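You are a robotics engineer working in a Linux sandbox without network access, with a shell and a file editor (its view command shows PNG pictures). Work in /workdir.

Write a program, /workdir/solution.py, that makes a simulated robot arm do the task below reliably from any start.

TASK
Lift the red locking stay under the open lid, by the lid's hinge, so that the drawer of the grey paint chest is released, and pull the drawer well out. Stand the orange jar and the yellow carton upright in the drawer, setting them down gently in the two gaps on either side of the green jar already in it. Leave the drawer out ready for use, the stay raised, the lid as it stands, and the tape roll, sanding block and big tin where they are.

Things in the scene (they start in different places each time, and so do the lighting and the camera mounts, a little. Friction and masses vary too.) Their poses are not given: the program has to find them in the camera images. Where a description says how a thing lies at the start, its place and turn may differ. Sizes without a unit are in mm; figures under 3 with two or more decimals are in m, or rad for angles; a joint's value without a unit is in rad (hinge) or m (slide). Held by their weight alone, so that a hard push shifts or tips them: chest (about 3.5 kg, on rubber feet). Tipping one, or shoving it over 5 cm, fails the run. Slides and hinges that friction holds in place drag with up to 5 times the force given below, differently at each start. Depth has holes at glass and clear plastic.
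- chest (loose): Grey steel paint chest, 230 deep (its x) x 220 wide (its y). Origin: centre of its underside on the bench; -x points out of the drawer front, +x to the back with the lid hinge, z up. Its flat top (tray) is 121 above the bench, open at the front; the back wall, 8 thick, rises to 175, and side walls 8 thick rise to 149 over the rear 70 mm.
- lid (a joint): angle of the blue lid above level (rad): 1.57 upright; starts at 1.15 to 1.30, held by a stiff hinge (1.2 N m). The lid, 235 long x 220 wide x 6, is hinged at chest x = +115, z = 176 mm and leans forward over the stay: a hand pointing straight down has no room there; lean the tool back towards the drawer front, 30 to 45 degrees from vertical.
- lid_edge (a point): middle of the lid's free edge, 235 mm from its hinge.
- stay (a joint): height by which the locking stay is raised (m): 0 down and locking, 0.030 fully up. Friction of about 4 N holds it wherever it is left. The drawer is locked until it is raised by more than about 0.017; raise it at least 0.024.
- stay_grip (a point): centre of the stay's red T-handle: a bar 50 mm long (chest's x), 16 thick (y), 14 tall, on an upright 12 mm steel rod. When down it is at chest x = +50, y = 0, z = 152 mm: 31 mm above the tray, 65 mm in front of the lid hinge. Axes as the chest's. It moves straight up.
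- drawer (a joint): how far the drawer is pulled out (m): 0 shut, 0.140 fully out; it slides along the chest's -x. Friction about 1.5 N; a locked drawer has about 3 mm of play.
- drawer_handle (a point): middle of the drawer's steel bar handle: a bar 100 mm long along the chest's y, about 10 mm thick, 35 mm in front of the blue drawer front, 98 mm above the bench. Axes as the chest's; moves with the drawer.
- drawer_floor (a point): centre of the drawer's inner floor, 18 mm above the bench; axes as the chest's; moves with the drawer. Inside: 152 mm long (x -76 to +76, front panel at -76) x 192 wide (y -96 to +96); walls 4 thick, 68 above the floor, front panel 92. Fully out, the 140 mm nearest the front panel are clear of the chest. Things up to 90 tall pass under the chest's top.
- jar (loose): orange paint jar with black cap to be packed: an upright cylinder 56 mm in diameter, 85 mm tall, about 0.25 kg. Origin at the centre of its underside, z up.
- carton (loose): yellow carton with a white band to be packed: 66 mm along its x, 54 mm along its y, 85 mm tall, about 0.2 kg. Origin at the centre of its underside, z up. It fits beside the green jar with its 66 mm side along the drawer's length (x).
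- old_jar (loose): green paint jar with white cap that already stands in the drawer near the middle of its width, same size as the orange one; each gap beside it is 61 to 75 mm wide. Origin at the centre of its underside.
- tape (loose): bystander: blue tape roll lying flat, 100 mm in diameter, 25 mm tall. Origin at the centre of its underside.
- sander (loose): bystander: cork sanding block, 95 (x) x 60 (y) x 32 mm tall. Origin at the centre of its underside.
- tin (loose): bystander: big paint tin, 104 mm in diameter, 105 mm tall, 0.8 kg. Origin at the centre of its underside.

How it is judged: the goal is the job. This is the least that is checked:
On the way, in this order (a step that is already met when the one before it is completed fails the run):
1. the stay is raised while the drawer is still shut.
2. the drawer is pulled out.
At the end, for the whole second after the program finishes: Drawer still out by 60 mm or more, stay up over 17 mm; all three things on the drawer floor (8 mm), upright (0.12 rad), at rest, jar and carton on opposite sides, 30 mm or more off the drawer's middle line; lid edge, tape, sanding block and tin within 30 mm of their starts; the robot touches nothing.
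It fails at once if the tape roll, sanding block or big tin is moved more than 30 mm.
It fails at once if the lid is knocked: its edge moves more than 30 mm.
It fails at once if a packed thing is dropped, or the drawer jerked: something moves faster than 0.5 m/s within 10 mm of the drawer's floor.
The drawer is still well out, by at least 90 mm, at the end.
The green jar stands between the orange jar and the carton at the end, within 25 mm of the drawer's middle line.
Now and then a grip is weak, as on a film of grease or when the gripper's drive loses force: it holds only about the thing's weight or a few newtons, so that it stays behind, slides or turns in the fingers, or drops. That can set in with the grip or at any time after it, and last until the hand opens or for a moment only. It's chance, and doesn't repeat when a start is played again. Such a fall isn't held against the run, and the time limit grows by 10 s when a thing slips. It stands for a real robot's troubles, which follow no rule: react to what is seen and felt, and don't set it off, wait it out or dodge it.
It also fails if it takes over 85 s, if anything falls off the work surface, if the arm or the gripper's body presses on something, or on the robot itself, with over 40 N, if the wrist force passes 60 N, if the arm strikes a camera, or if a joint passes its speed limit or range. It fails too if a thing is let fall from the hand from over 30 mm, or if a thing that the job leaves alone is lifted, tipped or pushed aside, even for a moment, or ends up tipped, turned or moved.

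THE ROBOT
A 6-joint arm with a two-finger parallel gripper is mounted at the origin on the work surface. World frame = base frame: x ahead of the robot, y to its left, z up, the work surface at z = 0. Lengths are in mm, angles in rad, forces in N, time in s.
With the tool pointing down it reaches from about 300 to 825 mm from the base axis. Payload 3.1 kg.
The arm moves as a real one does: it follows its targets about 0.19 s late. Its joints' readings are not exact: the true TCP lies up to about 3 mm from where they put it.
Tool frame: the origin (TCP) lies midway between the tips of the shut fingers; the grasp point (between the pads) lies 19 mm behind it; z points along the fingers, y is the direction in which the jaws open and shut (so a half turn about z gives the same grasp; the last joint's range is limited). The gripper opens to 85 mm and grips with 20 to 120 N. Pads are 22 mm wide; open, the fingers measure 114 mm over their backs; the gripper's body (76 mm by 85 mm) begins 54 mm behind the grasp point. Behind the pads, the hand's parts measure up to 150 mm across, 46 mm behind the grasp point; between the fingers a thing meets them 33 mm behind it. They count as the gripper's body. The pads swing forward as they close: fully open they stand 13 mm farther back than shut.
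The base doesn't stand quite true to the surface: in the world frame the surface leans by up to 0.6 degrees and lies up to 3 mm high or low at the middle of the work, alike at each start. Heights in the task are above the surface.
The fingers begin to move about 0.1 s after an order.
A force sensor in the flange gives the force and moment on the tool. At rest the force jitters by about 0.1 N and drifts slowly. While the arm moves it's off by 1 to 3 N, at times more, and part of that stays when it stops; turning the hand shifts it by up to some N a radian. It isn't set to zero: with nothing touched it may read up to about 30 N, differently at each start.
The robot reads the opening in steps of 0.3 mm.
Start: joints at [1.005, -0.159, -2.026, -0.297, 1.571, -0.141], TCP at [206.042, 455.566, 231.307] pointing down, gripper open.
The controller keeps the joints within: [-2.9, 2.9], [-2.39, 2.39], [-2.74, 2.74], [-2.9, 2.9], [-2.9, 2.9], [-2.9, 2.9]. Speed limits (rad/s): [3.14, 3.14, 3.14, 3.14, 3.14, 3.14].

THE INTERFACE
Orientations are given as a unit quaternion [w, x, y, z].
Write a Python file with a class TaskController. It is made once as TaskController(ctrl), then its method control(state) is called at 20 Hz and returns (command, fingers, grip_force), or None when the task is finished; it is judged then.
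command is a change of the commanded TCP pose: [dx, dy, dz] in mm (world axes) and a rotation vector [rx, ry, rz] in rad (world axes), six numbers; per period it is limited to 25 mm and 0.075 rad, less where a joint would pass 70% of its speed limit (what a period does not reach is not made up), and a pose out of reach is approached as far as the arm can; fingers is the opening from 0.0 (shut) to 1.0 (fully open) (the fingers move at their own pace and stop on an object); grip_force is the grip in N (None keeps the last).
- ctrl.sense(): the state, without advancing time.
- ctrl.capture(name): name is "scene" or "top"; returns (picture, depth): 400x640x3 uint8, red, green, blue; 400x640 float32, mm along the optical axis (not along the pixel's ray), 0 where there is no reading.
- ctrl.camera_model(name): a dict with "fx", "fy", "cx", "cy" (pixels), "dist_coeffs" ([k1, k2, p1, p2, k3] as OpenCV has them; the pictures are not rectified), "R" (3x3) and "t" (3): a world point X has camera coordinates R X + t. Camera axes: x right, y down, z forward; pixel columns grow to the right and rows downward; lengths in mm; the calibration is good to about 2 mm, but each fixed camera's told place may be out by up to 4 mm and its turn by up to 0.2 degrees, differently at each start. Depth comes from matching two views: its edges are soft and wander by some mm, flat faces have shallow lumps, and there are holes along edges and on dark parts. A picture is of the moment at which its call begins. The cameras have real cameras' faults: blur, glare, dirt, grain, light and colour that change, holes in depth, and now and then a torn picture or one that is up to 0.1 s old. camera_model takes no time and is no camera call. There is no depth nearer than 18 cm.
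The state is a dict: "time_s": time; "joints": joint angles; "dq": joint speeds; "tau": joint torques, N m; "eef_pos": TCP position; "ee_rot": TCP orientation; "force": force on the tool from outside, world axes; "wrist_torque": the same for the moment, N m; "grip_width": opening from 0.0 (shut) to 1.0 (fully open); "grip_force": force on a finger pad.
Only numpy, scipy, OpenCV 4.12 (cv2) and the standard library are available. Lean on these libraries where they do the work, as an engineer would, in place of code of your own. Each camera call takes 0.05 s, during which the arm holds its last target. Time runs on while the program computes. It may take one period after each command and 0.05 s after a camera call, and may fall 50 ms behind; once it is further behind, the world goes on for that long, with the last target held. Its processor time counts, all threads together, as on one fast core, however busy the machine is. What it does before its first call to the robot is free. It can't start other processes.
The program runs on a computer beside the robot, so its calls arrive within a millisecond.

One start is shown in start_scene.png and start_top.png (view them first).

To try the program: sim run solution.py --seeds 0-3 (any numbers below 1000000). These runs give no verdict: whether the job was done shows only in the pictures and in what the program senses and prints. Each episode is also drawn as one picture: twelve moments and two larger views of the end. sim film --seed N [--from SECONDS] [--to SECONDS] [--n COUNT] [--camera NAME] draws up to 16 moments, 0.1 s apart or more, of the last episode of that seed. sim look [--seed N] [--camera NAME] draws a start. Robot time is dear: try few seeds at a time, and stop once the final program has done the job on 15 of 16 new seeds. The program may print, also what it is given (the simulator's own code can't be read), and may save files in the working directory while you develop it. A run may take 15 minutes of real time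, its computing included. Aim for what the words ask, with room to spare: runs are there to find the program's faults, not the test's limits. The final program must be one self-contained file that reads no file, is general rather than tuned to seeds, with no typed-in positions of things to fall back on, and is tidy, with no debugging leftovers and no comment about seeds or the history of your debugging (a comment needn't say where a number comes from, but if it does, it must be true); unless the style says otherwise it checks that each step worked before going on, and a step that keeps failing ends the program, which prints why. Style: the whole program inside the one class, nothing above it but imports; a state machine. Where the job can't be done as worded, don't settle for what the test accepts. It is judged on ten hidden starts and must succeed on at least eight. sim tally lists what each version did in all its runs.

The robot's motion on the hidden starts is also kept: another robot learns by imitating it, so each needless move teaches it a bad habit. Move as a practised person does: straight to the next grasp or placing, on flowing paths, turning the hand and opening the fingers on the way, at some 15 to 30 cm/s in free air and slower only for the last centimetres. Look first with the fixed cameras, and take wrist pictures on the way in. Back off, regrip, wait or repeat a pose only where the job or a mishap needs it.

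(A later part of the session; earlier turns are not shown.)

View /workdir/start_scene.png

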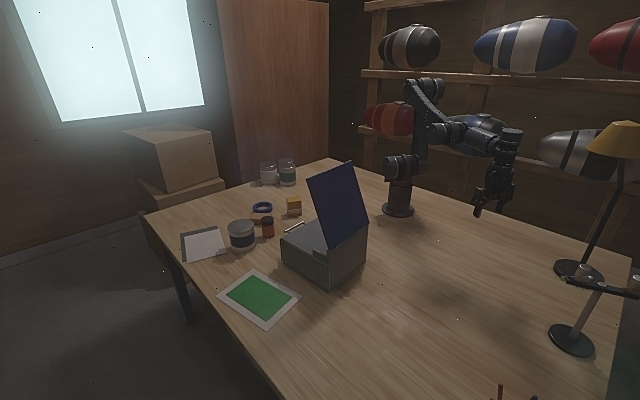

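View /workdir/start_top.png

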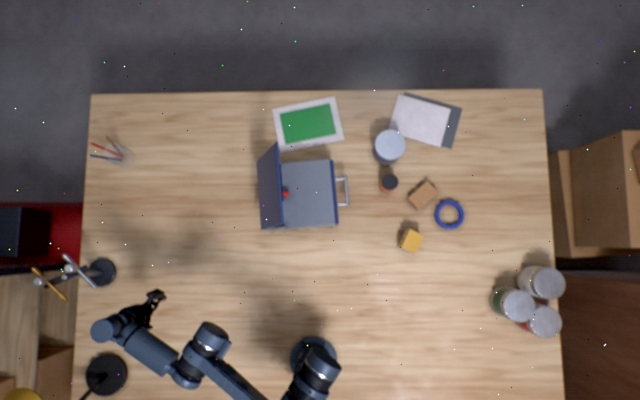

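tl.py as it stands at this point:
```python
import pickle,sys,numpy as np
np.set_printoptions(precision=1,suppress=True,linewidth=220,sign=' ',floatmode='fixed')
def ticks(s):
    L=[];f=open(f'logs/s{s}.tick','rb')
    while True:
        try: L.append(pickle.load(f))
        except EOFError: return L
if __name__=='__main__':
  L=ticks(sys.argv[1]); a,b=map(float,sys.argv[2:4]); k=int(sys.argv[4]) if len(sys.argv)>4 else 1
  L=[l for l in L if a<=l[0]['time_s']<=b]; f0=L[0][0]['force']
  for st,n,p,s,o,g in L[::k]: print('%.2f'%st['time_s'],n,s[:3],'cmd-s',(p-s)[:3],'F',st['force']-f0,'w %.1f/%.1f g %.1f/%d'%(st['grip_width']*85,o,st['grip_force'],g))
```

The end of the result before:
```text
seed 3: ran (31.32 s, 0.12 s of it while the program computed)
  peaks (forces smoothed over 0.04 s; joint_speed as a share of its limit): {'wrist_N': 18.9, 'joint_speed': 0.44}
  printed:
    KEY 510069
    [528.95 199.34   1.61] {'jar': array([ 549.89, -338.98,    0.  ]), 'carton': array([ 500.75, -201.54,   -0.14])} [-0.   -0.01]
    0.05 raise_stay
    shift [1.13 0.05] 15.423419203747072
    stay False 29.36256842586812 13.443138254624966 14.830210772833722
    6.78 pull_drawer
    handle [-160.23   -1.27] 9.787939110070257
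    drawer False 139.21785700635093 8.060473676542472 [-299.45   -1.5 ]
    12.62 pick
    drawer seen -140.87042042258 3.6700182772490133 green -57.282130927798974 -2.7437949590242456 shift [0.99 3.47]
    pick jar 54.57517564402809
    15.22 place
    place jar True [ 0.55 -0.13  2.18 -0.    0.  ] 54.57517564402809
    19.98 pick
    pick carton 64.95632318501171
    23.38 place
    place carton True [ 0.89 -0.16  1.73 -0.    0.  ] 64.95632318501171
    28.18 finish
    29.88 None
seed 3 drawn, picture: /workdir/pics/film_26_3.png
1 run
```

View /workdir/pics/film_26_3.png

```bash
cd /workdir; python3 tl.py 3 3.4 7; echo; python3 tl.py 3 8.6 12.8; echo; python3 tl.py 3 16.8 20.2
```

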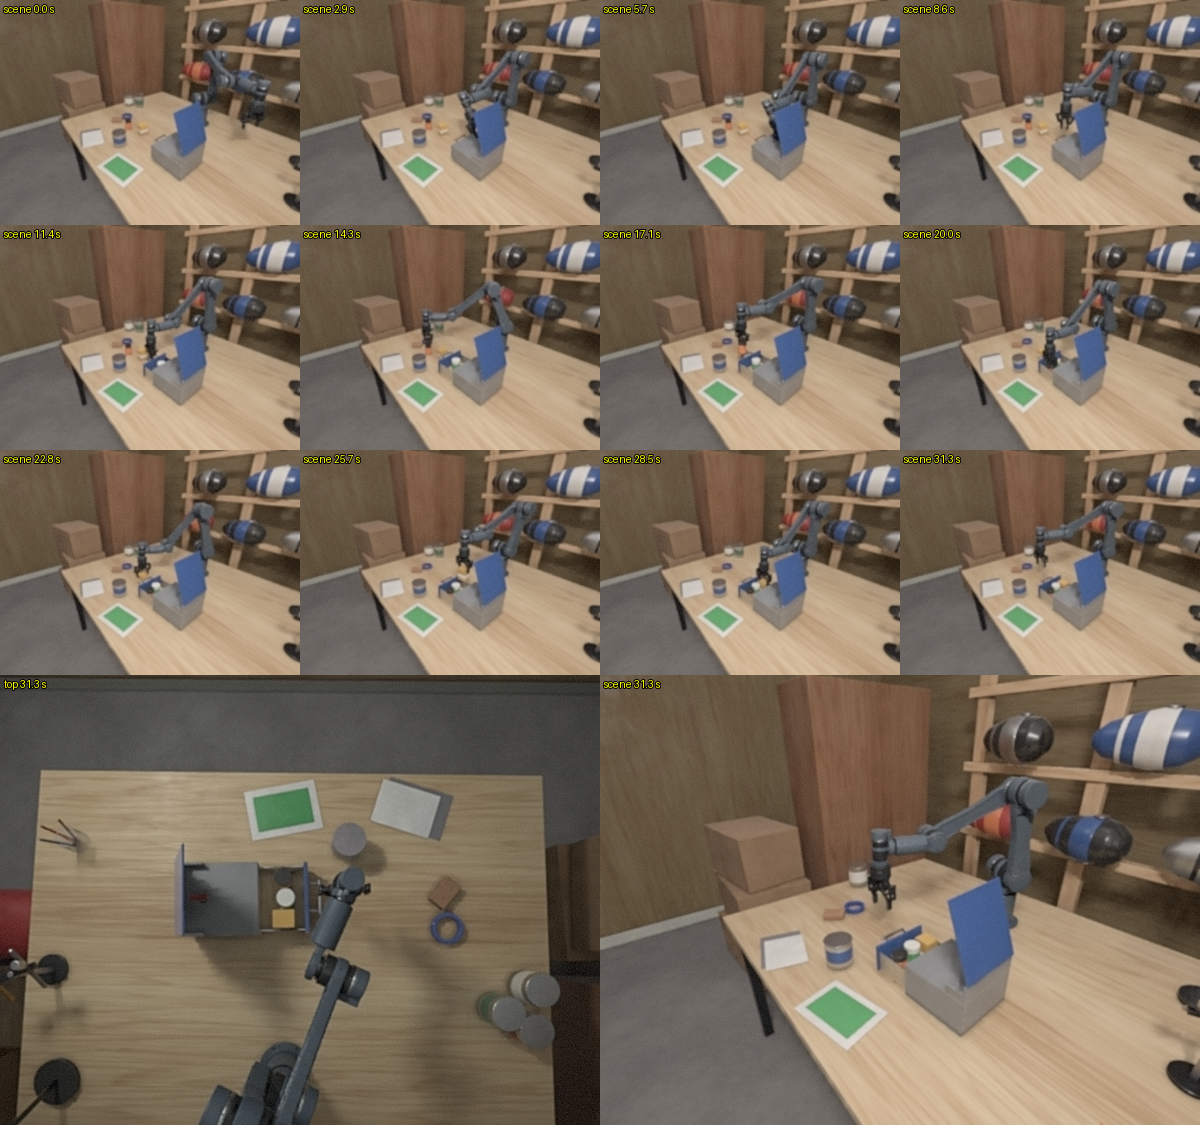

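```text
3.42 raise_stay [ 529.2  237.1  158.1] cmd-s [-2.1  8.2 -4.9] F [ 0.0  0.0  0.0] w 45.1/45.0 g 0.0/20
3.48 raise_stay [ 528.8  239.1  156.5] cmd-s [-1.7  6.2 -3.3] F [ 0.8  0.1  0.1] w 45.1/45.0 g 0.0/20
3.52 raise_stay [ 528.5  240.7  155.5] cmd-s [-1.4  4.6 -2.3] F [ 0.5 -0.3 -0.0] w 45.1/45.0 g 0.0/20
3.58 raise_stay [ 528.2  241.9  154.8] cmd-s [-1.1  3.4 -1.6] F [ 0.1  0.0  0.3] w 45.1/45.0 g 0.0/20
3.62 raise_stay [ 528.0  242.8  154.3] cmd-s [-0.9  2.5 -1.1] F [ 0.3 -0.4 -0.3] w 45.1/45.0 g 0.0/20
3.67 raise_stay [ 527.7  243.5  154.0] cmd-s [-0.6  1.8 -0.8] F [-0.0 -0.4 -0.2] w 45.1/45.0 g 0.0/20
3.73 raise_stay [ 527.6  244.0  153.7] cmd-s [-0.5  1.3 -0.6] F [ 0.2 -0.0  0.0] w 45.1/32.0 g 0.0/20
3.77 raise_stay [ 527.4  244.4  153.5] cmd-s [-0.3  0.9 -0.4] F [ 0.3 -0.1 -0.0] w 45.1/30.0 g 0.0/20
3.83 raise_stay [ 527.3  244.7  153.4] cmd-s [-0.2  0.6 -0.3] F [ 0.3 -0.2 -0.0] w 45.1/28.0 g 0.0/20
3.88 raise_stay [ 527.2  244.9  153.3] cmd-s [-0.1  0.4 -0.2] F [ 0.2 -0.2 -0.1] w 39.2/26.0 g 0.0/20
3.92 raise_stay [ 527.2  245.1  153.3] cmd-s [-0.1  0.2 -0.1] F [ 0.4  0.1  0.1] w 31.7/24.0 g 0.0/20
3.98 raise_stay [ 527.1  245.2  153.2] cmd-s [-0.0  0.1 -0.1] F [ 0.2 -0.1  0.2] w 28.2/22.0 g 0.0/20
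4.03 raise_stay [ 527.1  245.2  153.2] cmd-s [-0.0  0.1 -0.0] F [ 0.3 -0.1  0.0] w 26.1/20.0 g 0.0/20
4.08 raise_stay [ 527.1  245.3  153.2] cmd-s [ 0.0  0.0 -0.0] F [ 0.1  0.0  0.1] w 24.0/18.0 g 0.0/20
4.12 raise_stay [ 527.1  245.3  153.2] cmd-s [ 0.0  0.0 -0.0] F [ 0.1 -0.0  0.2] w 21.9/16.0 g 0.0/20
4.17 raise_stay [ 527.3  245.2  153.2] cmd-s [-0.1  0.1 -0.1] F [ 5.8  1.7 -2.0] w 20.2/14.0 g 2.6/20
4.22 raise_stay [ 527.7  245.1  153.4] cmd-s [-0.0  0.2 -0.2] F [17.4  5.6 -6.0] w 18.4/12.0 g 8.9/20
4.28 raise_stay [ 527.6  245.0  153.3] cmd-s [ 0.3  0.4 -0.2] F [12.4  1.9 -1.8] w 16.3/10.0 g 7.0/20
4.33 raise_stay [ 527.8  244.9  153.4] cmd-s [ 0.5  0.5 -0.2] F [13.6  2.8 -5.5] w 15.4/8.0 g 23.1/20
4.38 raise_stay [ 527.9  244.9  153.4] cmd-s [ 0.8  0.4 -0.2] F [12.4  1.2 -3.0] w 15.4/6.0 g 23.3/20
4.42 raise_stay [ 527.9  245.0  153.4] cmd-s [ 1.0  0.4 -0.2] F [10.8  0.4 -0.5] w 15.4/4.0 g 23.7/20
4.47 raise_stay [ 527.9  245.0  153.3] cmd-s [ 1.2  0.4 -0.2] F [ 9.4 -0.3  2.1] w 15.4/2.0 g 24.0/20
4.53 raise_stay [ 528.0  245.0  153.3] cmd-s [ 1.3  0.4 -0.2] F [ 8.1 -1.5  4.5] w 15.4/0.0 g 24.3/20
4.58 raise_stay [ 528.0  245.0  153.3] cmd-s [ 1.4  0.4 -0.2] F [ 7.0 -2.3  5.8] w 15.4/0.0 g 24.6/20
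4.62 raise_stay [ 528.1  245.1  153.3] cmd-s [ 1.4  0.3 -0.1] F [ 5.1 -3.3  7.2] w 15.4/0.0 g 24.8/20
4.67 raise_stay [ 528.2  245.1  153.3] cmd-s [ 1.3  0.3 -0.1] F [ 2.1 -4.6  8.7] w 15.4/0.0 g 25.0/20
4.72 raise_stay [ 528.2  245.1  153.3] cmd-s [ 1.3  0.3 -0.1] F [ 0.2 -5.3  9.6] w 15.4/0.0 g 25.2/60
4.78 raise_stay [ 528.3  245.1  153.3] cmd-s [ 1.2  0.3 -0.2] F [-2.2 -6.6 10.7] w 14.8/0.0 g 62.4/60
4.83 raise_stay [ 528.3  245.1  153.3] cmd-s [ 1.1  0.3  0.9] F [-3.0 -7.0 11.8] w 14.8/0.0 g 62.6/60
4.88 raise_stay [ 528.3  245.1  153.3] cmd-s [ 1.1  0.3  2.9] F [-3.4 -7.1 11.8] w 14.8/0.0 g 62.6/60
4.92 raise_stay [ 528.3  245.1  153.3] cmd-s [ 1.0  0.3  5.3] F [-3.7 -7.1 11.5] w 14.8/0.0 g 62.6/60
4.97 raise_stay [ 528.4  245.1  153.3] cmd-s [ 0.9  0.3  7.8] F [-4.6 -7.3 11.3] w 14.8/0.0 g 62.5/60
5.03 raise_stay [ 528.4  245.1  153.3] cmd-s [  0.8   0.3  10.2] F [-4.3 -7.3 11.3] w 14.8/0.0 g 62.5/60
5.08 raise_stay [ 528.2  245.0  153.4] cmd-s [  1.0   0.4  12.6] F [ 3.4 -4.2  4.4] w 14.8/0.0 g 61.5/60
5.12 raise_stay [ 527.9  244.9  153.5] cmd-s [  1.7   0.5  14.9] F [14.3  1.7 -6.4] w 14.8/0.0 g 60.0/60
5.17 raise_stay [ 527.3  244.8  153.6] cmd-s [  2.7   0.6  17.3] F [ 15.1   2.5 -11.8] w 14.8/0.0 g 59.6/60
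5.22 raise_stay [ 526.3  244.7  153.8] cmd-s [  4.0   0.8  19.5] F [ 13.2   1.7 -14.1] w 14.8/0.0 g 59.5/60
5.28 raise_stay [ 525.9  244.6  155.1] cmd-s [  4.7   0.8  20.6] F [ 13.1   1.8 -14.4] w 14.8/0.0 g 59.6/60
5.33 raise_stay [ 526.0  244.7  157.1] cmd-s [  4.9   0.8  20.1] F [ 11.4   0.7 -13.4] w 14.8/0.0 g 59.6/60
5.38 raise_stay [ 526.1  244.7  159.1] cmd-s [  5.1   0.8  18.9] F [ 10.1   0.6 -13.9] w 14.8/0.0 g 59.6/60
5.42 raise_stay [ 526.1  244.7  161.1] cmd-s [  5.2   0.8  17.6] F [  8.1   0.3 -13.4] w 14.8/0.0 g 59.6/60
5.47 raise_stay [ 526.2  244.7  162.8] cmd-s [  5.3   0.8  16.7] F [  6.7  -0.2 -13.7] w 14.8/0.0 g 59.7/60
5.53 raise_stay [ 526.2  244.7  164.0] cmd-s [  5.4   0.8  16.0] F [  6.0  -0.5 -13.7] w 14.8/0.0 g 59.7/60
5.58 raise_stay [ 526.2  244.7  165.0] cmd-s [  5.4   0.8  15.7] F [  5.0  -0.6 -13.4] w 14.8/0.0 g 59.8/60
5.62 raise_stay [ 526.3  244.7  165.9] cmd-s [  5.4   0.8  15.5] F [  3.7  -0.9 -14.1] w 14.8/0.0 g 59.8/60
5.67 raise_stay [ 526.4  244.8  167.4] cmd-s [  5.3   0.7  14.8] F [ -1.2  -2.6 -13.3] w 14.8/0.0 g 59.9/60
5.72 raise_stay [ 526.6  244.8  168.9] cmd-s [  5.0   0.6  13.9] F [ -6.1  -4.1 -13.0] w 14.8/0.0 g 60.0/60
5.78 raise_stay [ 526.7  244.9  170.4] cmd-s [  4.6   0.6  13.1] F [ -9.2  -5.0 -13.2] w 14.8/0.0 g 60.1/60
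5.83 raise_stay [ 526.7  244.9  171.4] cmd-s [  4.4   0.6  12.8] F [ -9.3  -4.6 -13.4] w 14.8/0.0 g 60.1/60
5.88 raise_stay [ 526.7  244.9  172.2] cmd-s [  4.2   0.6  12.7] F [ -9.4  -4.4 -13.8] w 14.8/0.0 g 60.1/60
5.92 raise_stay [ 526.7  244.9  173.0] cmd-s [  4.0   0.6  12.5] F [ -9.4  -4.3 -13.8] w 14.8/0.0 g 60.1/60
5.97 raise_stay [ 526.7  244.9  173.9] cmd-s [  3.8   0.6  12.4] F [ -8.1  -4.3 -13.7] w 14.8/0.0 g 60.1/60
6.03 raise_stay [ 526.6  244.9  174.7] cmd-s [  3.7   0.6  12.2] F [ -7.8  -3.9 -13.6] w 14.8/0.0 g 60.1/60
6.08 raise_stay [ 526.6  244.9  175.6] cmd-s [  3.6   0.6  12.0] F [ -6.7  -3.7 -13.4] w 14.8/0.0 g 60.1/60
6.12 raise_stay [ 526.5  244.9  176.5] cmd-s [  3.5   0.6  11.8] F [ -6.0  -3.4 -13.6] w 14.8/0.0 g 60.0/60
6.17 raise_stay [ 526.5  244.9  177.4] cmd-s [  3.4   0.6  11.6] F [ -5.2  -3.2 -13.2] w 14.8/0.0 g 60.0/60
6.22 raise_stay [ 526.5  244.8  178.3] cmd-s [  3.3   0.6  11.4] F [ -4.8  -3.1 -13.4] w 14.8/0.0 g 60.0/60
6.28 raise_stay [ 526.5  244.8  179.1] cmd-s [  3.3   0.6  11.0] F [ -3.9  -2.9 -13.4] w 14.8/0.0 g 60.0/60
6.33 raise_stay [ 526.4  244.8  179.9] cmd-s [  3.3   0.6  10.5] F [ -3.4  -2.6 -13.2] w 14.8/0.0 g 60.0/60
6.38 raise_stay [ 526.4  244.8  180.8] cmd-s [  3.2   0.6  10.0] F [ -4.0  -2.5 -13.9] w 14.8/0.0 g 60.0/60
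6.42 raise_stay [ 526.5  244.9  181.9] cmd-s [ 3.0  0.5  9.2] F [ -6.4  -3.9 -13.1] w 14.8/0.0 g 60.0/60
6.47 raise_stay [ 526.5  244.9  182.7] cmd-s [ 3.0  0.5  8.5] F [ -6.4  -3.7 -13.1] w 14.8/40.0 g 60.0/60
6.53 raise_stay [ 526.5  244.9  183.3] cmd-s [ 3.0  0.5  7.9] F [ -5.9  -3.2 -13.2] w 14.8/40.0 g 60.0/60
6.58 raise_stay [ 526.4  244.9  183.6] cmd-s [ 3.1  0.5  7.5] F [ -4.0  -2.5 -15.3] w 14.8/40.0 g 59.7/60
6.62 raise_stay [ 527.7  245.7  186.8] cmd-s [ 1.8 -0.3  4.3] F [ 0.4  1.8  1.0] w 20.8/40.0 g 0.0/60
6.67 raise_stay [ 530.1  245.9  191.9] cmd-s [-0.6 -0.5 -0.8] F [ 0.8  0.6  2.5] w 28.2/40.0 g 0.0/60
6.72 raise_stay [ 530.5  245.9  193.0] cmd-s [-1.0 -0.5 -1.9] F [ 0.5  0.1  0.5] w 35.6/40.0 g 0.0/60
6.78 pull_drawer [ 530.4  245.9  192.9] cmd-s [-0.9 -1.2 -0.9] F [ 0.2  0.0 -0.2] w 39.7/40.0 g 0.0/20
6.83 pull_drawer [ 530.5  245.9  193.1] cmd-s [-0.9 -2.7  0.8] F [ 0.1 -0.2 -0.0] w 40.0/40.0 g 0.0/20
6.88 pull_drawer [ 530.3  245.9  192.9] cmd-s [-0.6 -5.3  4.4] F [ 0.2  0.1 -0.3] w 40.0/40.0 g 0.0/20
6.92 pull_drawer [ 529.9  245.9  192.9] cmd-s [-0.1 -9.0  9.2] F [ 0.4 -0.0 -0.3] w 40.0/40.0 g 0.0/20
6.97 pull_drawer [ 529.1  245.8  193.3] cmd-s [  1.0 -13.7  15.0] F [ 0.2  0.3 -0.3] w 40.0/40.0 g 0.0/20

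8.62 pull_drawer [ 535.6   77.7  200.6] cmd-s [  0.7 -28.2 -16.7] F [ 0.0  0.0  0.0] w 28.5/27.0 g 0.0/20
8.68 pull_drawer [ 535.8   72.4  198.4] cmd-s [  0.6 -27.0 -20.5] F [-0.0 -0.2  0.3] w 27.9/26.7 g 0.0/20
8.72 pull_drawer [ 536.1   67.1  196.1] cmd-s [  0.3 -24.8 -25.7] F [ 0.5 -0.1 -0.6] w 27.6/26.4 g 0.0/20
8.78 pull_drawer [ 536.6   61.8  193.2] cmd-s [ -0.0 -21.9 -32.0] F [-0.1 -0.2 -0.1] w 27.0/26.2 g 0.0/20
8.82 pull_drawer [ 537.0   56.9  189.3] cmd-s [ -0.4 -18.4 -37.4] F [-0.5 -0.6 -0.1] w 26.7/26.1 g 0.0/20
8.88 pull_drawer [ 537.3   52.6  184.0] cmd-s [ -0.7 -14.8 -40.1] F [-0.3 -1.4  0.4] w 26.4/26.0 g 0.0/20
8.93 pull_drawer [ 537.5   49.0  177.3] cmd-s [ -0.8 -11.5 -39.8] F [ 0.9 -1.4  0.3] w 26.1/26.0 g 0.0/20
8.97 pull_drawer [ 536.8   46.0  168.8] cmd-s [ -0.1  -8.5 -36.0] F [ 1.1 -1.5 -0.6] w 26.1/26.0 g 0.0/20
9.03 pull_drawer [ 537.5   43.5  161.5] cmd-s [ -0.8  -6.0 -31.8] F [ 0.3 -0.6 -1.7] w 26.1/26.0 g 0.0/20
9.07 pull_drawer [ 539.5   41.2  156.8] cmd-s [ -2.8  -3.6 -29.5] F [ 0.7 -0.4  0.6] w 26.1/26.0 g 0.0/20
9.12 pull_drawer [ 539.9   39.1  150.3] cmd-s [ -3.2  -1.6 -25.6] F [ 0.8 -2.5  0.0] w 26.1/26.0 g 0.0/20
9.18 pull_drawer [ 539.0   38.8  143.4] cmd-s [ -2.4  -1.3 -21.1] F [ 0.3 -0.9 -0.6] w 26.1/26.0 g 0.0/20
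9.22 pull_drawer [ 538.5   38.5  137.9] cmd-s [ -1.8  -0.9 -18.2] F [-0.0 -0.8 -0.7] w 26.1/26.0 g 0.0/20
9.28 pull_drawer [ 538.2   38.1  133.6] cmd-s [ -1.6  -0.5 -16.3] F [-0.4 -1.5 -0.7] w 26.1/26.0 g 0.0/20
9.32 pull_drawer [ 537.9   37.9  129.7] cmd-s [ -1.3  -0.4 -14.9] F [-0.4 -1.3 -0.5] w 26.1/26.0 g 0.0/20
9.38 pull_drawer [ 537.7   37.8  126.2] cmd-s [ -1.0  -0.3 -13.9] F [-0.5 -1.0 -0.6] w 26.1/26.0 g 0.0/20
9.43 pull_drawer [ 537.5   37.8  123.0] cmd-s [ -0.8  -0.2 -13.2] F [-0.3 -1.1 -0.1] w 26.1/26.0 g 0.0/20
9.47 pull_drawer [ 537.3   37.7  120.0] cmd-s [ -0.7  -0.2 -12.3] F [-0.1 -1.4 -0.1] w 26.1/26.0 g 0.0/20
9.53 pull_drawer [ 537.2   37.7  117.2] cmd-s [ -0.5  -0.1 -10.5] F [ 0.0 -1.2  0.1] w 26.1/26.0 g 0.0/20
9.57 pull_drawer [ 537.0   37.6  114.4] cmd-s [-0.4 -0.1 -7.8] F [ 0.2 -1.2 -0.1] w 26.1/26.0 g 0.0/20
9.62 pull_drawer [ 536.9   37.6  111.9] cmd-s [-0.2 -0.1 -5.3] F [ 0.1 -1.0 -0.3] w 26.1/26.0 g 0.0/20
9.68 pull_drawer [ 536.7   37.6  109.9] cmd-s [-0.1 -0.1 -3.2] F [ 0.0 -1.3 -0.5] w 26.1/26.0 g 0.0/20
9.72 pull_drawer [ 536.7   37.6  108.6] cmd-s [-0.0 -0.0 -2.0] F [ 0.1 -1.2 -0.3] w 26.1/24.0 g 0.0/20
9.78 pull_drawer [ 536.7   37.6  107.9] cmd-s [-0.1 -0.0 -1.2] F [-0.0 -1.1 -0.1] w 26.1/22.0 g 0.0/20
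9.82 pull_drawer [ 536.7   37.5  107.5] cmd-s [-0.1 -0.0 -0.8] F [ 0.1 -1.1 -0.3] w 26.1/20.0 g 0.0/20
9.88 pull_drawer [ 536.8   37.5  107.2] cmd-s [-0.1 -0.0 -0.6] F [-0.1 -1.1 -0.3] w 24.0/18.0 g 0.0/20
9.93 pull_drawer [ 536.8   37.5  107.1] cmd-s [-0.1 -0.0 -0.4] F [ 0.1 -1.1 -0.2] w 21.9/16.0 g 0.0/20
9.97 pull_drawer [ 536.8   37.5  107.0] cmd-s [-0.1 -0.0 -0.3] F [-0.1 -0.9 -0.2] w 20.2/14.0 g 0.0/20
10.03 pull_drawer [ 536.7   37.5  106.9] cmd-s [-0.1 -0.0 -0.2] F [ 0.1 -1.0 -0.1] w 18.1/12.0 g 0.0/20
10.07 pull_drawer [ 536.7   37.5  106.9] cmd-s [-0.1 -0.0 -0.2] F [ 0.1 -0.8 -0.2] w 16.0/10.0 g 0.0/20
10.12 pull_drawer [ 536.7   37.9  106.8] cmd-s [-0.1 -0.4 -0.1] F [ 0.0 -0.5 -0.1] w 13.9/8.0 g 0.0/20
10.18 pull_drawer [ 536.8   38.9  106.8] cmd-s [-0.1 -1.4 -0.1] F [ 0.1 -1.5 -0.1] w 12.2/6.0 g 0.0/20
10.22 pull_drawer [ 536.8   39.3  106.8] cmd-s [-0.1 -1.8 -0.1] F [ 0.3 -1.1 -0.2] w 10.4/4.0 g 12.1/20
10.28 pull_drawer [ 536.7   39.3  106.8] cmd-s [-0.1 -1.8 -0.2] F [ 0.5 -1.1 -0.1] w 9.8/2.0 g 20.8/20
10.32 pull_drawer [ 536.7   39.3  106.8] cmd-s [-0.1 -1.8 -0.2] F [ 0.3 -0.5 -0.2] w 9.8/0.0 g 20.8/20
10.38 pull_drawer [ 536.7   39.3  106.8] cmd-s [-0.1 -1.8 -0.2] F [ 1.1 -1.0 -0.6] w 9.8/0.0 g 20.8/20
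10.43 pull_drawer [ 536.7   39.3  106.9] cmd-s [-0.0 -2.9 -0.2] F [ 1.3 -0.8 -0.8] w 9.8/0.0 g 20.8/20
10.47 pull_drawer [ 536.7   39.3  106.9] cmd-s [ 0.1 -5.2 -0.2] F [ 1.3 -0.7 -1.1] w 9.8/0.0 g 20.8/20
10.53 pull_drawer [ 536.7   39.3  106.9] cmd-s [ 0.3 -9.4 -0.2] F [ 1.7 -0.5 -1.2] w 9.8/0.0 g 20.7/20
10.57 pull_drawer [ 536.7   39.3  106.9] cmd-s [  0.5 -15.3  -0.2] F [ 1.9 -0.4 -1.2] w 9.8/0.0 g 20.7/20
10.62 pull_drawer [ 536.7   39.3  106.9] cmd-s [  0.8 -21.7  -0.2] F [ 2.1 -0.5 -1.5] w 9.8/0.0 g 20.7/20
10.68 pull_drawer [ 536.7   39.1  106.8] cmd-s [  1.0 -27.9  -0.2] F [ 1.0  7.5 -1.6] w 9.8/0.0 g 20.8/20
10.72 pull_drawer [ 536.9   35.9  106.8] cmd-s [  1.1 -31.1  -0.1] F [ 1.6  8.9 -0.2] w 9.8/0.0 g 20.9/20
10.78 pull_drawer [ 537.1   30.8  106.8] cmd-s [  1.1 -32.4  -0.1] F [-0.8  6.9  1.7] w 9.8/0.0 g 21.1/20
10.82 pull_drawer [ 537.4   25.7  106.8] cmd-s [  1.1 -33.6  -0.0] F [-2.2  7.9  3.4] w 9.8/0.0 g 21.2/20
10.88 pull_drawer [ 537.6   19.9  106.8] cmd-s [  1.1 -34.3   0.0] F [-1.6  6.7  3.3] w 9.8/0.0 g 21.2/20
10.93 pull_drawer [ 537.8   13.9  106.8] cmd-s [  1.2 -34.6   0.0] F [-0.8  7.0  3.3] w 9.8/0.0 g 21.1/20
10.97 pull_drawer [ 538.1    7.7  106.8] cmd-s [  1.2 -34.9   0.1] F [ 1.3  7.0  3.3] w 9.8/0.0 g 21.2/20
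11.03 pull_drawer [ 538.3    1.5  106.8] cmd-s [  1.2 -35.0   0.2] F [ 1.6  6.8  4.4] w 9.8/0.0 g 21.3/20
11.07 pull_drawer [538.5  -4.8 106.8] cmd-s [  1.4 -35.2   0.2] F [ 4.2  7.4  4.3] w 9.8/0.0 g 21.3/20
11.12 pull_drawer [538.7 -11.0 106.8] cmd-s [  1.6 -35.3   0.3] F [ 7.2  7.7  5.2] w 9.8/0.0 g 21.4/20
11.18 pull_drawer [538.9 -17.3 106.8] cmd-s [  1.8 -35.4   0.4] F [ 6.5  7.6  5.2] w 9.8/0.0 g 21.4/20
11.22 pull_drawer [539.3 -23.7 106.8] cmd-s [  1.8 -35.4   0.6] F [ 4.8  7.1  6.1] w 9.8/0.0 g 21.4/20
11.28 pull_drawer [539.6 -30.1 106.8] cmd-s [  1.8 -35.5   0.7] F [ 3.4  7.2  5.7] w 9.8/0.0 g 21.4/20
11.32 pull_drawer [539.9 -36.5 106.8] cmd-s [  1.7 -35.4   0.8] F [ 1.3  7.0  6.4] w 9.8/0.0 g 21.5/20
11.38 pull_drawer [540.2 -42.9 106.9] cmd-s [  1.7 -35.4   1.0] F [-0.0  7.2  7.6] w 9.8/0.0 g 21.5/20
11.43 pull_drawer [540.5 -49.3 106.9] cmd-s [  1.6 -35.2   1.1] F [-1.8  6.9  7.2] w 9.8/0.0 g 21.5/20
11.47 pull_drawer [540.8 -55.7 106.9] cmd-s [  1.5 -33.6   1.3] F [-2.2  6.8  7.0] w 9.8/0.0 g 21.5/20
11.53 pull_drawer [541.1 -62.1 106.9] cmd-s [  1.4 -30.4   1.4] F [-1.6  6.8  7.4] w 9.8/0.0 g 21.5/20
11.57 pull_drawer [541.3 -68.3 106.9] cmd-s [  1.2 -25.6   1.6] F [-1.4  6.8  6.9] w 9.8/0.0 g 21.5/20
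11.62 pull_drawer [541.5 -74.0 107.0] cmd-s [  1.0 -20.9   1.6] F [-0.2  6.4  5.5] w 9.8/0.0 g 21.4/20
11.68 pull_drawer [541.7 -78.7 107.0] cmd-s [  0.9 -17.2   1.7] F [ 0.6  5.3  4.7] w 9.8/0.0 g 21.3/20
11.72 pull_drawer [541.8 -82.3 107.1] cmd-s [  0.8 -14.6   1.7] F [ 1.4  5.8  3.8] w 9.8/0.0 g 21.2/20
11.78 pull_drawer [541.9 -84.9 107.1] cmd-s [  0.8 -13.0   1.7] F [ 2.2  5.7  3.2] w 9.8/0.0 g 21.2/20
11.82 pull_drawer [542.0 -86.8 107.1] cmd-s [  0.8 -12.0   1.7] F [ 2.8  5.9  2.3] w 9.8/0.0 g 21.1/20
11.88 pull_drawer [542.0 -88.4 107.2] cmd-s [  0.8 -11.5   1.7] F [ 3.5  6.2  2.1] w 9.8/0.0 g 21.1/20
11.93 pull_drawer [542.1 -89.7 107.2] cmd-s [  0.9 -11.2   1.7] F [ 3.7  6.6  1.9] w 9.8/0.0 g 21.1/20
11.97 pull_drawer [542.1 -90.8 107.2] cmd-s [  0.9 -11.0   1.7] F [ 3.6  6.4  1.7] w 9.8/0.0 g 21.1/20
12.03 pull_drawer [542.2 -91.9 107.2] cmd-s [  0.9 -10.9   1.7] F [ 3.1  6.2  1.9] w 9.8/0.0 g 21.1/20
12.07 pull_drawer [542.3 -92.9 107.2] cmd-s [  0.9 -10.8   1.7] F [ 2.9  5.9  2.0] w 9.8/0.0 g 21.1/20
12.12 pull_drawer [542.3 -94.0 107.2] cmd-s [  0.9 -10.8   1.7] F [ 2.4  6.4  2.4] w 9.8/0.0 g 21.1/20
12.18 pull_drawer [542.4 -95.0 107.2] cmd-s [  0.9 -10.7   1.8] F [ 2.3  6.4  3.0] w 9.8/0.0 g 21.1/20
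12.22 pull_drawer [542.4 -96.0 107.2] cmd-s [  0.9 -10.7   1.8] F [ 1.3  6.3  3.1] w 9.8/0.0 g 21.1/20
12.28 pull_drawer [542.5 -97.0 107.2] cmd-s [  0.9 -10.3   1.9] F [ 1.5  6.3  3.3] w 9.8/0.0 g 21.1/20
12.32 pull_drawer [542.5 -98.0 107.2] cmd-s [ 0.9 -9.8  1.9] F [ 1.6  6.1  3.1] w 9.8/0.0 g 21.1/20
12.38 pull_drawer [542.6 -98.9 107.2] cmd-s [ 0.9 -9.4  2.0] F [ 1.0  6.1  3.2] w 9.8/0.0 g 21.1/20
12.43 pull_drawer [542.6 -99.8 107.2] cmd-s [ 0.8 -8.5  2.0] F [ 1.4  5.7  3.0] w 9.8/24.0 g 21.1/20
12.47 pull_drawer [ 542.6 -100.5  107.2] cmd-s [ 0.8 -7.8  2.0] F [ 1.2  5.9  2.6] w 9.8/24.0 g 21.1/20
12.53 pull_drawer [ 542.6 -101.1  107.2] cmd-s [ 0.8 -7.2  1.9] F [ 1.4  6.2  2.5] w 9.8/24.0 g 21.1/20
12.57 pull_drawer [ 542.1 -102.9  106.9] cmd-s [ 1.3 -5.4  2.3] F [ 0.2 -0.4 -0.4] w 15.7/24.0 g 0.0/20
12.62 pick [ 541.2 -105.1  106.2] cmd-s [ 2.2 -3.3  4.0] F [-0.2 -1.2 -1.3] w 22.8/24.0 g 0.0/20
12.68 pick [ 541.2 -107.2  106.5] cmd-s [ 2.2 -1.1  6.1] F [ 0.0 -0.9 -0.8] w 24.0/24.0 g 0.0/20
12.72 pick [ 541.2 -107.7  106.6] cmd-s [ 2.2 -0.6 10.3] F [-0.3  2.1 -0.6] w 24.0/24.0 g 1.8/20
12.78 pick [ 541.9 -106.9  107.3] cmd-s [ 1.5 -1.4 15.6] F [-0.2 -0.8 -0.2] w 24.0/24.0 g 0.0/20

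16.82 place [ 574.9 -166.7  216.7] cmd-s [ 8.3 62.9 -0.0] F [ 0.0  0.0  0.0] w 54.6/0.0 g 43.0/40
16.88 place [ 576.7 -153.1  216.6] cmd-s [ 8.3 63.0 -0.0] F [-0.1  0.9  0.0] w 54.6/0.0 g 43.0/40
16.93 place [ 578.6 -139.5  216.5] cmd-s [ 8.3 63.0 -0.1] F [-0.4  1.2  1.1] w 54.6/0.0 g 43.0/40
16.98 place [ 580.5 -125.9  216.4] cmd-s [ 8.3 63.0 -0.1] F [-0.3  0.3  1.1] w 54.6/0.0 g 43.0/40
17.02 place [ 582.3 -112.4  216.3] cmd-s [ 8.3 63.0 -0.1] F [-0.1 -0.4  1.2] w 54.6/0.0 g 43.0/40
17.07 place [584.2 -98.8 216.2] cmd-s [ 8.3 63.1 -0.1] F [-0.3  0.4  1.3] w 54.6/0.0 g 43.0/40
17.12 place [586.1 -85.2 216.1] cmd-s [ 8.2 62.3 -0.1] F [-0.1  0.2  0.4] w 54.6/0.0 g 43.0/40
17.18 place [587.9 -71.6 216.1] cmd-s [ 7.9 59.9 -0.3] F [ 0.4  0.7 -0.0] w 54.6/0.0 g 43.0/40
17.23 place [589.4 -58.0 216.2] cmd-s [ 7.6 55.6 -2.6] F [ 0.6 -0.2  0.6] w 54.6/0.0 g 43.0/40
17.27 place [590.6 -44.7 216.2] cmd-s [ 7.3 49.2 -6.5] F [ 0.2 -0.8 -0.3] w 54.6/0.0 g 43.0/40
17.32 place [591.6 -31.7 216.2] cmd-s [  7.0  41.4 -12.1] F [-0.4 -0.5  0.7] w 54.6/0.0 g 43.0/40
17.38 place [592.9 -19.2 215.7] cmd-s [  6.2  32.0 -18.6] F [ 0.0 -0.3  1.4] w 54.6/0.0 g 43.0/40
17.43 place [594.2  -7.0 213.8] cmd-s [  5.1  21.1 -22.8] F [-1.1 -0.3  0.5] w 54.6/0.0 g 43.0/40
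17.48 place [ 596.4    4.7  212.0] cmd-s [  2.9   9.8 -25.3] F [  0.1  10.8   0.5] w 54.6/0.0 g 43.0/40
17.52 place [ 598.7    8.6  209.4] cmd-s [  0.7   6.0 -25.6] F [-0.2  0.8  2.0] w 54.6/0.0 g 43.0/40
17.57 place [ 599.3   11.5  203.9] cmd-s [  0.0   3.1 -22.2] F [-0.4  0.8  1.8] w 54.6/0.0 g 43.1/40
17.62 place [ 599.2   14.4  197.4] cmd-s [  0.2   0.2 -17.6] F [-0.6  2.6  0.3] w 54.6/0.0 g 43.0/40
17.68 place [ 599.0   14.9  192.0] cmd-s [  0.3  -0.3 -14.3] F [-0.3  0.0  0.7] w 54.6/0.0 g 43.1/40
17.73 place [ 599.2   15.0  188.2] cmd-s [  0.1  -0.4 -12.4] F [ 0.4  0.3  1.2] w 54.6/0.0 g 43.1/40
17.77 place [ 599.4   15.0  185.2] cmd-s [ -0.0  -0.4 -11.4] F [ 0.1  0.6  0.7] w 54.6/0.0 g 43.1/40
17.82 place [ 599.5   14.9  182.4] cmd-s [ -0.1  -0.3 -10.6] F [-0.4  0.8  0.6] w 54.6/0.0 g 43.1/40
17.88 place [ 599.5   14.8  180.0] cmd-s [ -0.1  -0.2 -10.2] F [-0.4  0.7  0.9] w 54.6/0.0 g 43.1/40
17.93 place [ 599.5   14.8  177.7] cmd-s [-0.1 -0.2 -9.8] F [ 0.1  0.6  1.3] w 54.6/0.0 g 43.1/40
17.98 place [ 599.5   14.7  175.5] cmd-s [-0.1 -0.1 -9.6] F [-0.2  0.3  1.3] w 54.6/0.0 g 43.1/40
18.02 place [ 599.5   14.7  173.3] cmd-s [-0.1 -0.1 -9.5] F [-0.4 -0.1  1.2] w 54.6/0.0 g 43.1/40
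18.07 place [ 599.5   14.6  171.2] cmd-s [-0.1 -0.0 -9.4] F [-0.3  0.2  1.1] w 54.6/0.0 g 43.1/40
18.12 place [ 599.4   14.6  169.2] cmd-s [-0.1 -0.0 -9.3] F [-0.3 -0.2  1.3] w 54.6/0.0 g 43.1/40
18.18 place [ 599.4   14.6  167.1] cmd-s [-0.1  0.0 -9.3] F [ 0.4 -0.5  1.2] w 54.6/0.0 g 43.1/40
18.23 place [ 599.4   14.6  165.1] cmd-s [-0.1  0.0 -9.2] F [ 0.3 -0.1  1.5] w 54.6/0.0 g 43.1/40
18.27 place [ 599.4   14.6  163.0] cmd-s [-0.1  0.0 -9.2] F [-0.0  0.2  1.4] w 54.6/0.0 g 43.1/40
18.32 place [ 599.4   14.5  161.0] cmd-s [-0.1  0.1 -9.1] F [ 0.3  0.3  1.7] w 54.6/0.0 g 43.1/40
18.38 place [ 599.4   14.6  159.0] cmd-s [-0.1  0.0 -9.4] F [-0.1  0.3  1.3] w 54.6/0.0 g 43.1/40
18.43 place [ 599.4   14.5  157.0] cmd-s [ -0.1   0.1 -10.6] F [-0.3 -0.1  1.0] w 54.6/0.0 g 43.1/40
18.48 place [ 599.4   14.5  155.0] cmd-s [ -0.1   0.1 -12.1] F [-0.3  0.2  0.8] w 54.6/0.0 g 43.1/40
18.52 place [ 599.5   14.5  152.9] cmd-s [ -0.1   0.1 -13.5] F [ 0.3  0.2  1.4] w 54.6/0.0 g 43.1/40
18.57 place [ 599.5   14.5  150.4] cmd-s [ -0.2   0.1 -14.5] F [-0.2  0.5  1.2] w 54.6/0.0 g 43.1/40
18.62 place [ 599.5   14.5  147.5] cmd-s [ -0.2   0.1 -15.1] F [ 0.0  0.7  1.4] w 54.6/0.0 g 43.1/40
18.68 place [ 599.4   14.5  144.3] cmd-s [ -0.1   0.1 -15.4] F [-0.6  0.6  1.0] w 54.6/0.0 g 43.1/40
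18.73 place [ 599.4   14.5  141.0] cmd-s [ -0.1   0.1 -15.5] F [-0.1  0.6  0.9] w 54.6/0.0 g 43.1/40
18.77 place [ 599.4   14.5  137.6] cmd-s [ -0.1   0.1 -15.6] F [-0.3  0.1  0.9] w 54.6/0.0 g 43.1/40
18.82 place [ 599.4   14.5  134.2] cmd-s [ -0.0   0.1 -15.7] F [-0.2  0.2  1.2] w 54.6/0.0 g 43.1/40
18.88 place [ 599.4   14.5  130.7] cmd-s [ -0.0   0.1 -15.7] F [-0.5  0.6  1.2] w 54.6/0.0 g 43.1/40
18.93 place [ 599.4   14.5  127.3] cmd-s [ -0.1   0.1 -15.8] F [-0.1  0.1  1.3] w 54.6/0.0 g 43.1/40
18.98 place [ 599.4   14.5  123.8] cmd-s [ -0.1   0.1 -15.8] F [-0.4  0.2  1.3] w 54.6/0.0 g 43.1/40
19.02 place [ 599.4   14.5  120.4] cmd-s [ -0.1   0.1 -15.8] F [-0.1 -0.3  1.3] w 54.6/0.0 g 43.1/40
19.07 place [ 599.4   14.5  116.9] cmd-s [ -0.1   0.1 -15.8] F [ 0.0  0.3  1.1] w 54.6/0.0 g 43.1/40
19.12 place [ 599.4   14.5  113.4] cmd-s [ -0.1   0.1 -15.7] F [-0.5  0.2  1.1] w 54.6/0.0 g 43.1/40
19.18 place [ 599.4   14.5  109.9] cmd-s [ -0.1   0.1 -14.1] F [-0.3 -0.3  1.1] w 54.6/0.0 g 43.1/40
19.23 place [ 599.4   14.5  106.5] cmd-s [ -0.1   0.1 -11.6] F [-0.9 -0.2  1.2] w 54.6/0.0 g 43.1/40
19.27 place [ 599.3   14.5  103.1] cmd-s [ 0.0  0.1 -9.0] F [-0.5 -0.0  1.4] w 54.6/0.0 g 43.1/40
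19.32 place [ 599.2   14.5  100.2] cmd-s [ 0.1  0.1 -6.8] F [-0.2  0.1  0.9] w 54.6/0.0 g 43.1/40
19.38 place [ 599.2   14.5   98.0] cmd-s [ 0.2  0.1 -5.4] F [-0.5 -0.1  1.0] w 54.6/0.0 g 43.1/40
19.43 place [ 599.3   14.5   96.5] cmd-s [ 0.1  0.1 -4.6] F [-0.6 -0.1  1.3] w 54.6/0.0 g 43.1/40
19.48 place [ 599.4   14.5   95.3] cmd-s [-0.0  0.1 -4.2] F [-0.1  0.0  0.9] w 54.6/0.0 g 43.1/40
19.52 place [ 599.4   14.5   94.3] cmd-s [-0.1  0.1 -4.0] F [ 0.0 -0.1  0.9] w 54.6/0.0 g 43.1/40
19.57 place [ 599.4   14.5   93.4] cmd-s [-0.1  0.1 -3.8] F [-0.1  0.0  1.0] w 54.6/0.0 g 43.1/40
19.62 place [ 599.4   14.5   92.6] cmd-s [-0.1  0.1 -3.7] F [-0.3 -0.0  0.9] w 54.6/0.0 g 43.1/40
19.68 place [ 599.4   14.5   91.8] cmd-s [-0.1  0.1 -3.7] F [-0.0  0.3  1.4] w 54.6/0.0 g 43.1/40
19.73 place [ 599.4   14.5   91.0] cmd-s [-0.1  0.1 -3.6] F [-1.3  0.3  3.6] w 54.6/0.0 g 43.3/40
19.77 place [ 599.9   14.5   90.9] cmd-s [ 0.0  0.0  0.0] F [-1.7 -0.4  6.3] w 54.6/64.0 g 43.4/40
19.82 place [ 600.3   14.4   90.9] cmd-s [-0.4  0.0  0.1] F [-2.7  0.1  8.7] w 54.6/64.0 g 43.7/40
19.88 place [ 600.4   14.4   90.8] cmd-s [-0.5  0.0  0.1] F [-3.0  0.4  9.5] w 54.6/64.0 g 43.8/40
19.93 place [ 599.9   14.5   89.9] cmd-s [ 0.0 -0.0  1.1] F [-1.0  0.7  2.3] w 60.5/64.0 g 0.0/40
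19.98 pick [ 600.3   14.4   90.6] cmd-s [-0.4  0.1  1.5] F [-0.2  0.6  3.9] w 63.8/64.0 g 0.0/40
20.02 pick [ 600.2   14.5   90.4] cmd-s [-0.3 -0.0  4.0] F [-0.3  0.7  3.7] w 64.1/64.0 g 0.0/40
20.07 pick [ 599.7   14.4   89.8] cmd-s [ 0.2  0.0  8.9] F [-0.6  0.7  2.2] w 64.1/64.0 g 0.0/40
20.12 pick [ 599.5   14.5   89.8] cmd-s [ 0.4 -0.0 14.9] F [ 0.0  0.3  3.5] w 64.1/64.0 g 0.0/40
20.18 pick [ 598.0   14.6   88.4] cmd-s [ 1.8 -0.1 24.1] F [-0.4  0.1  1.7] w 64.1/64.0 g 0.0/40
```

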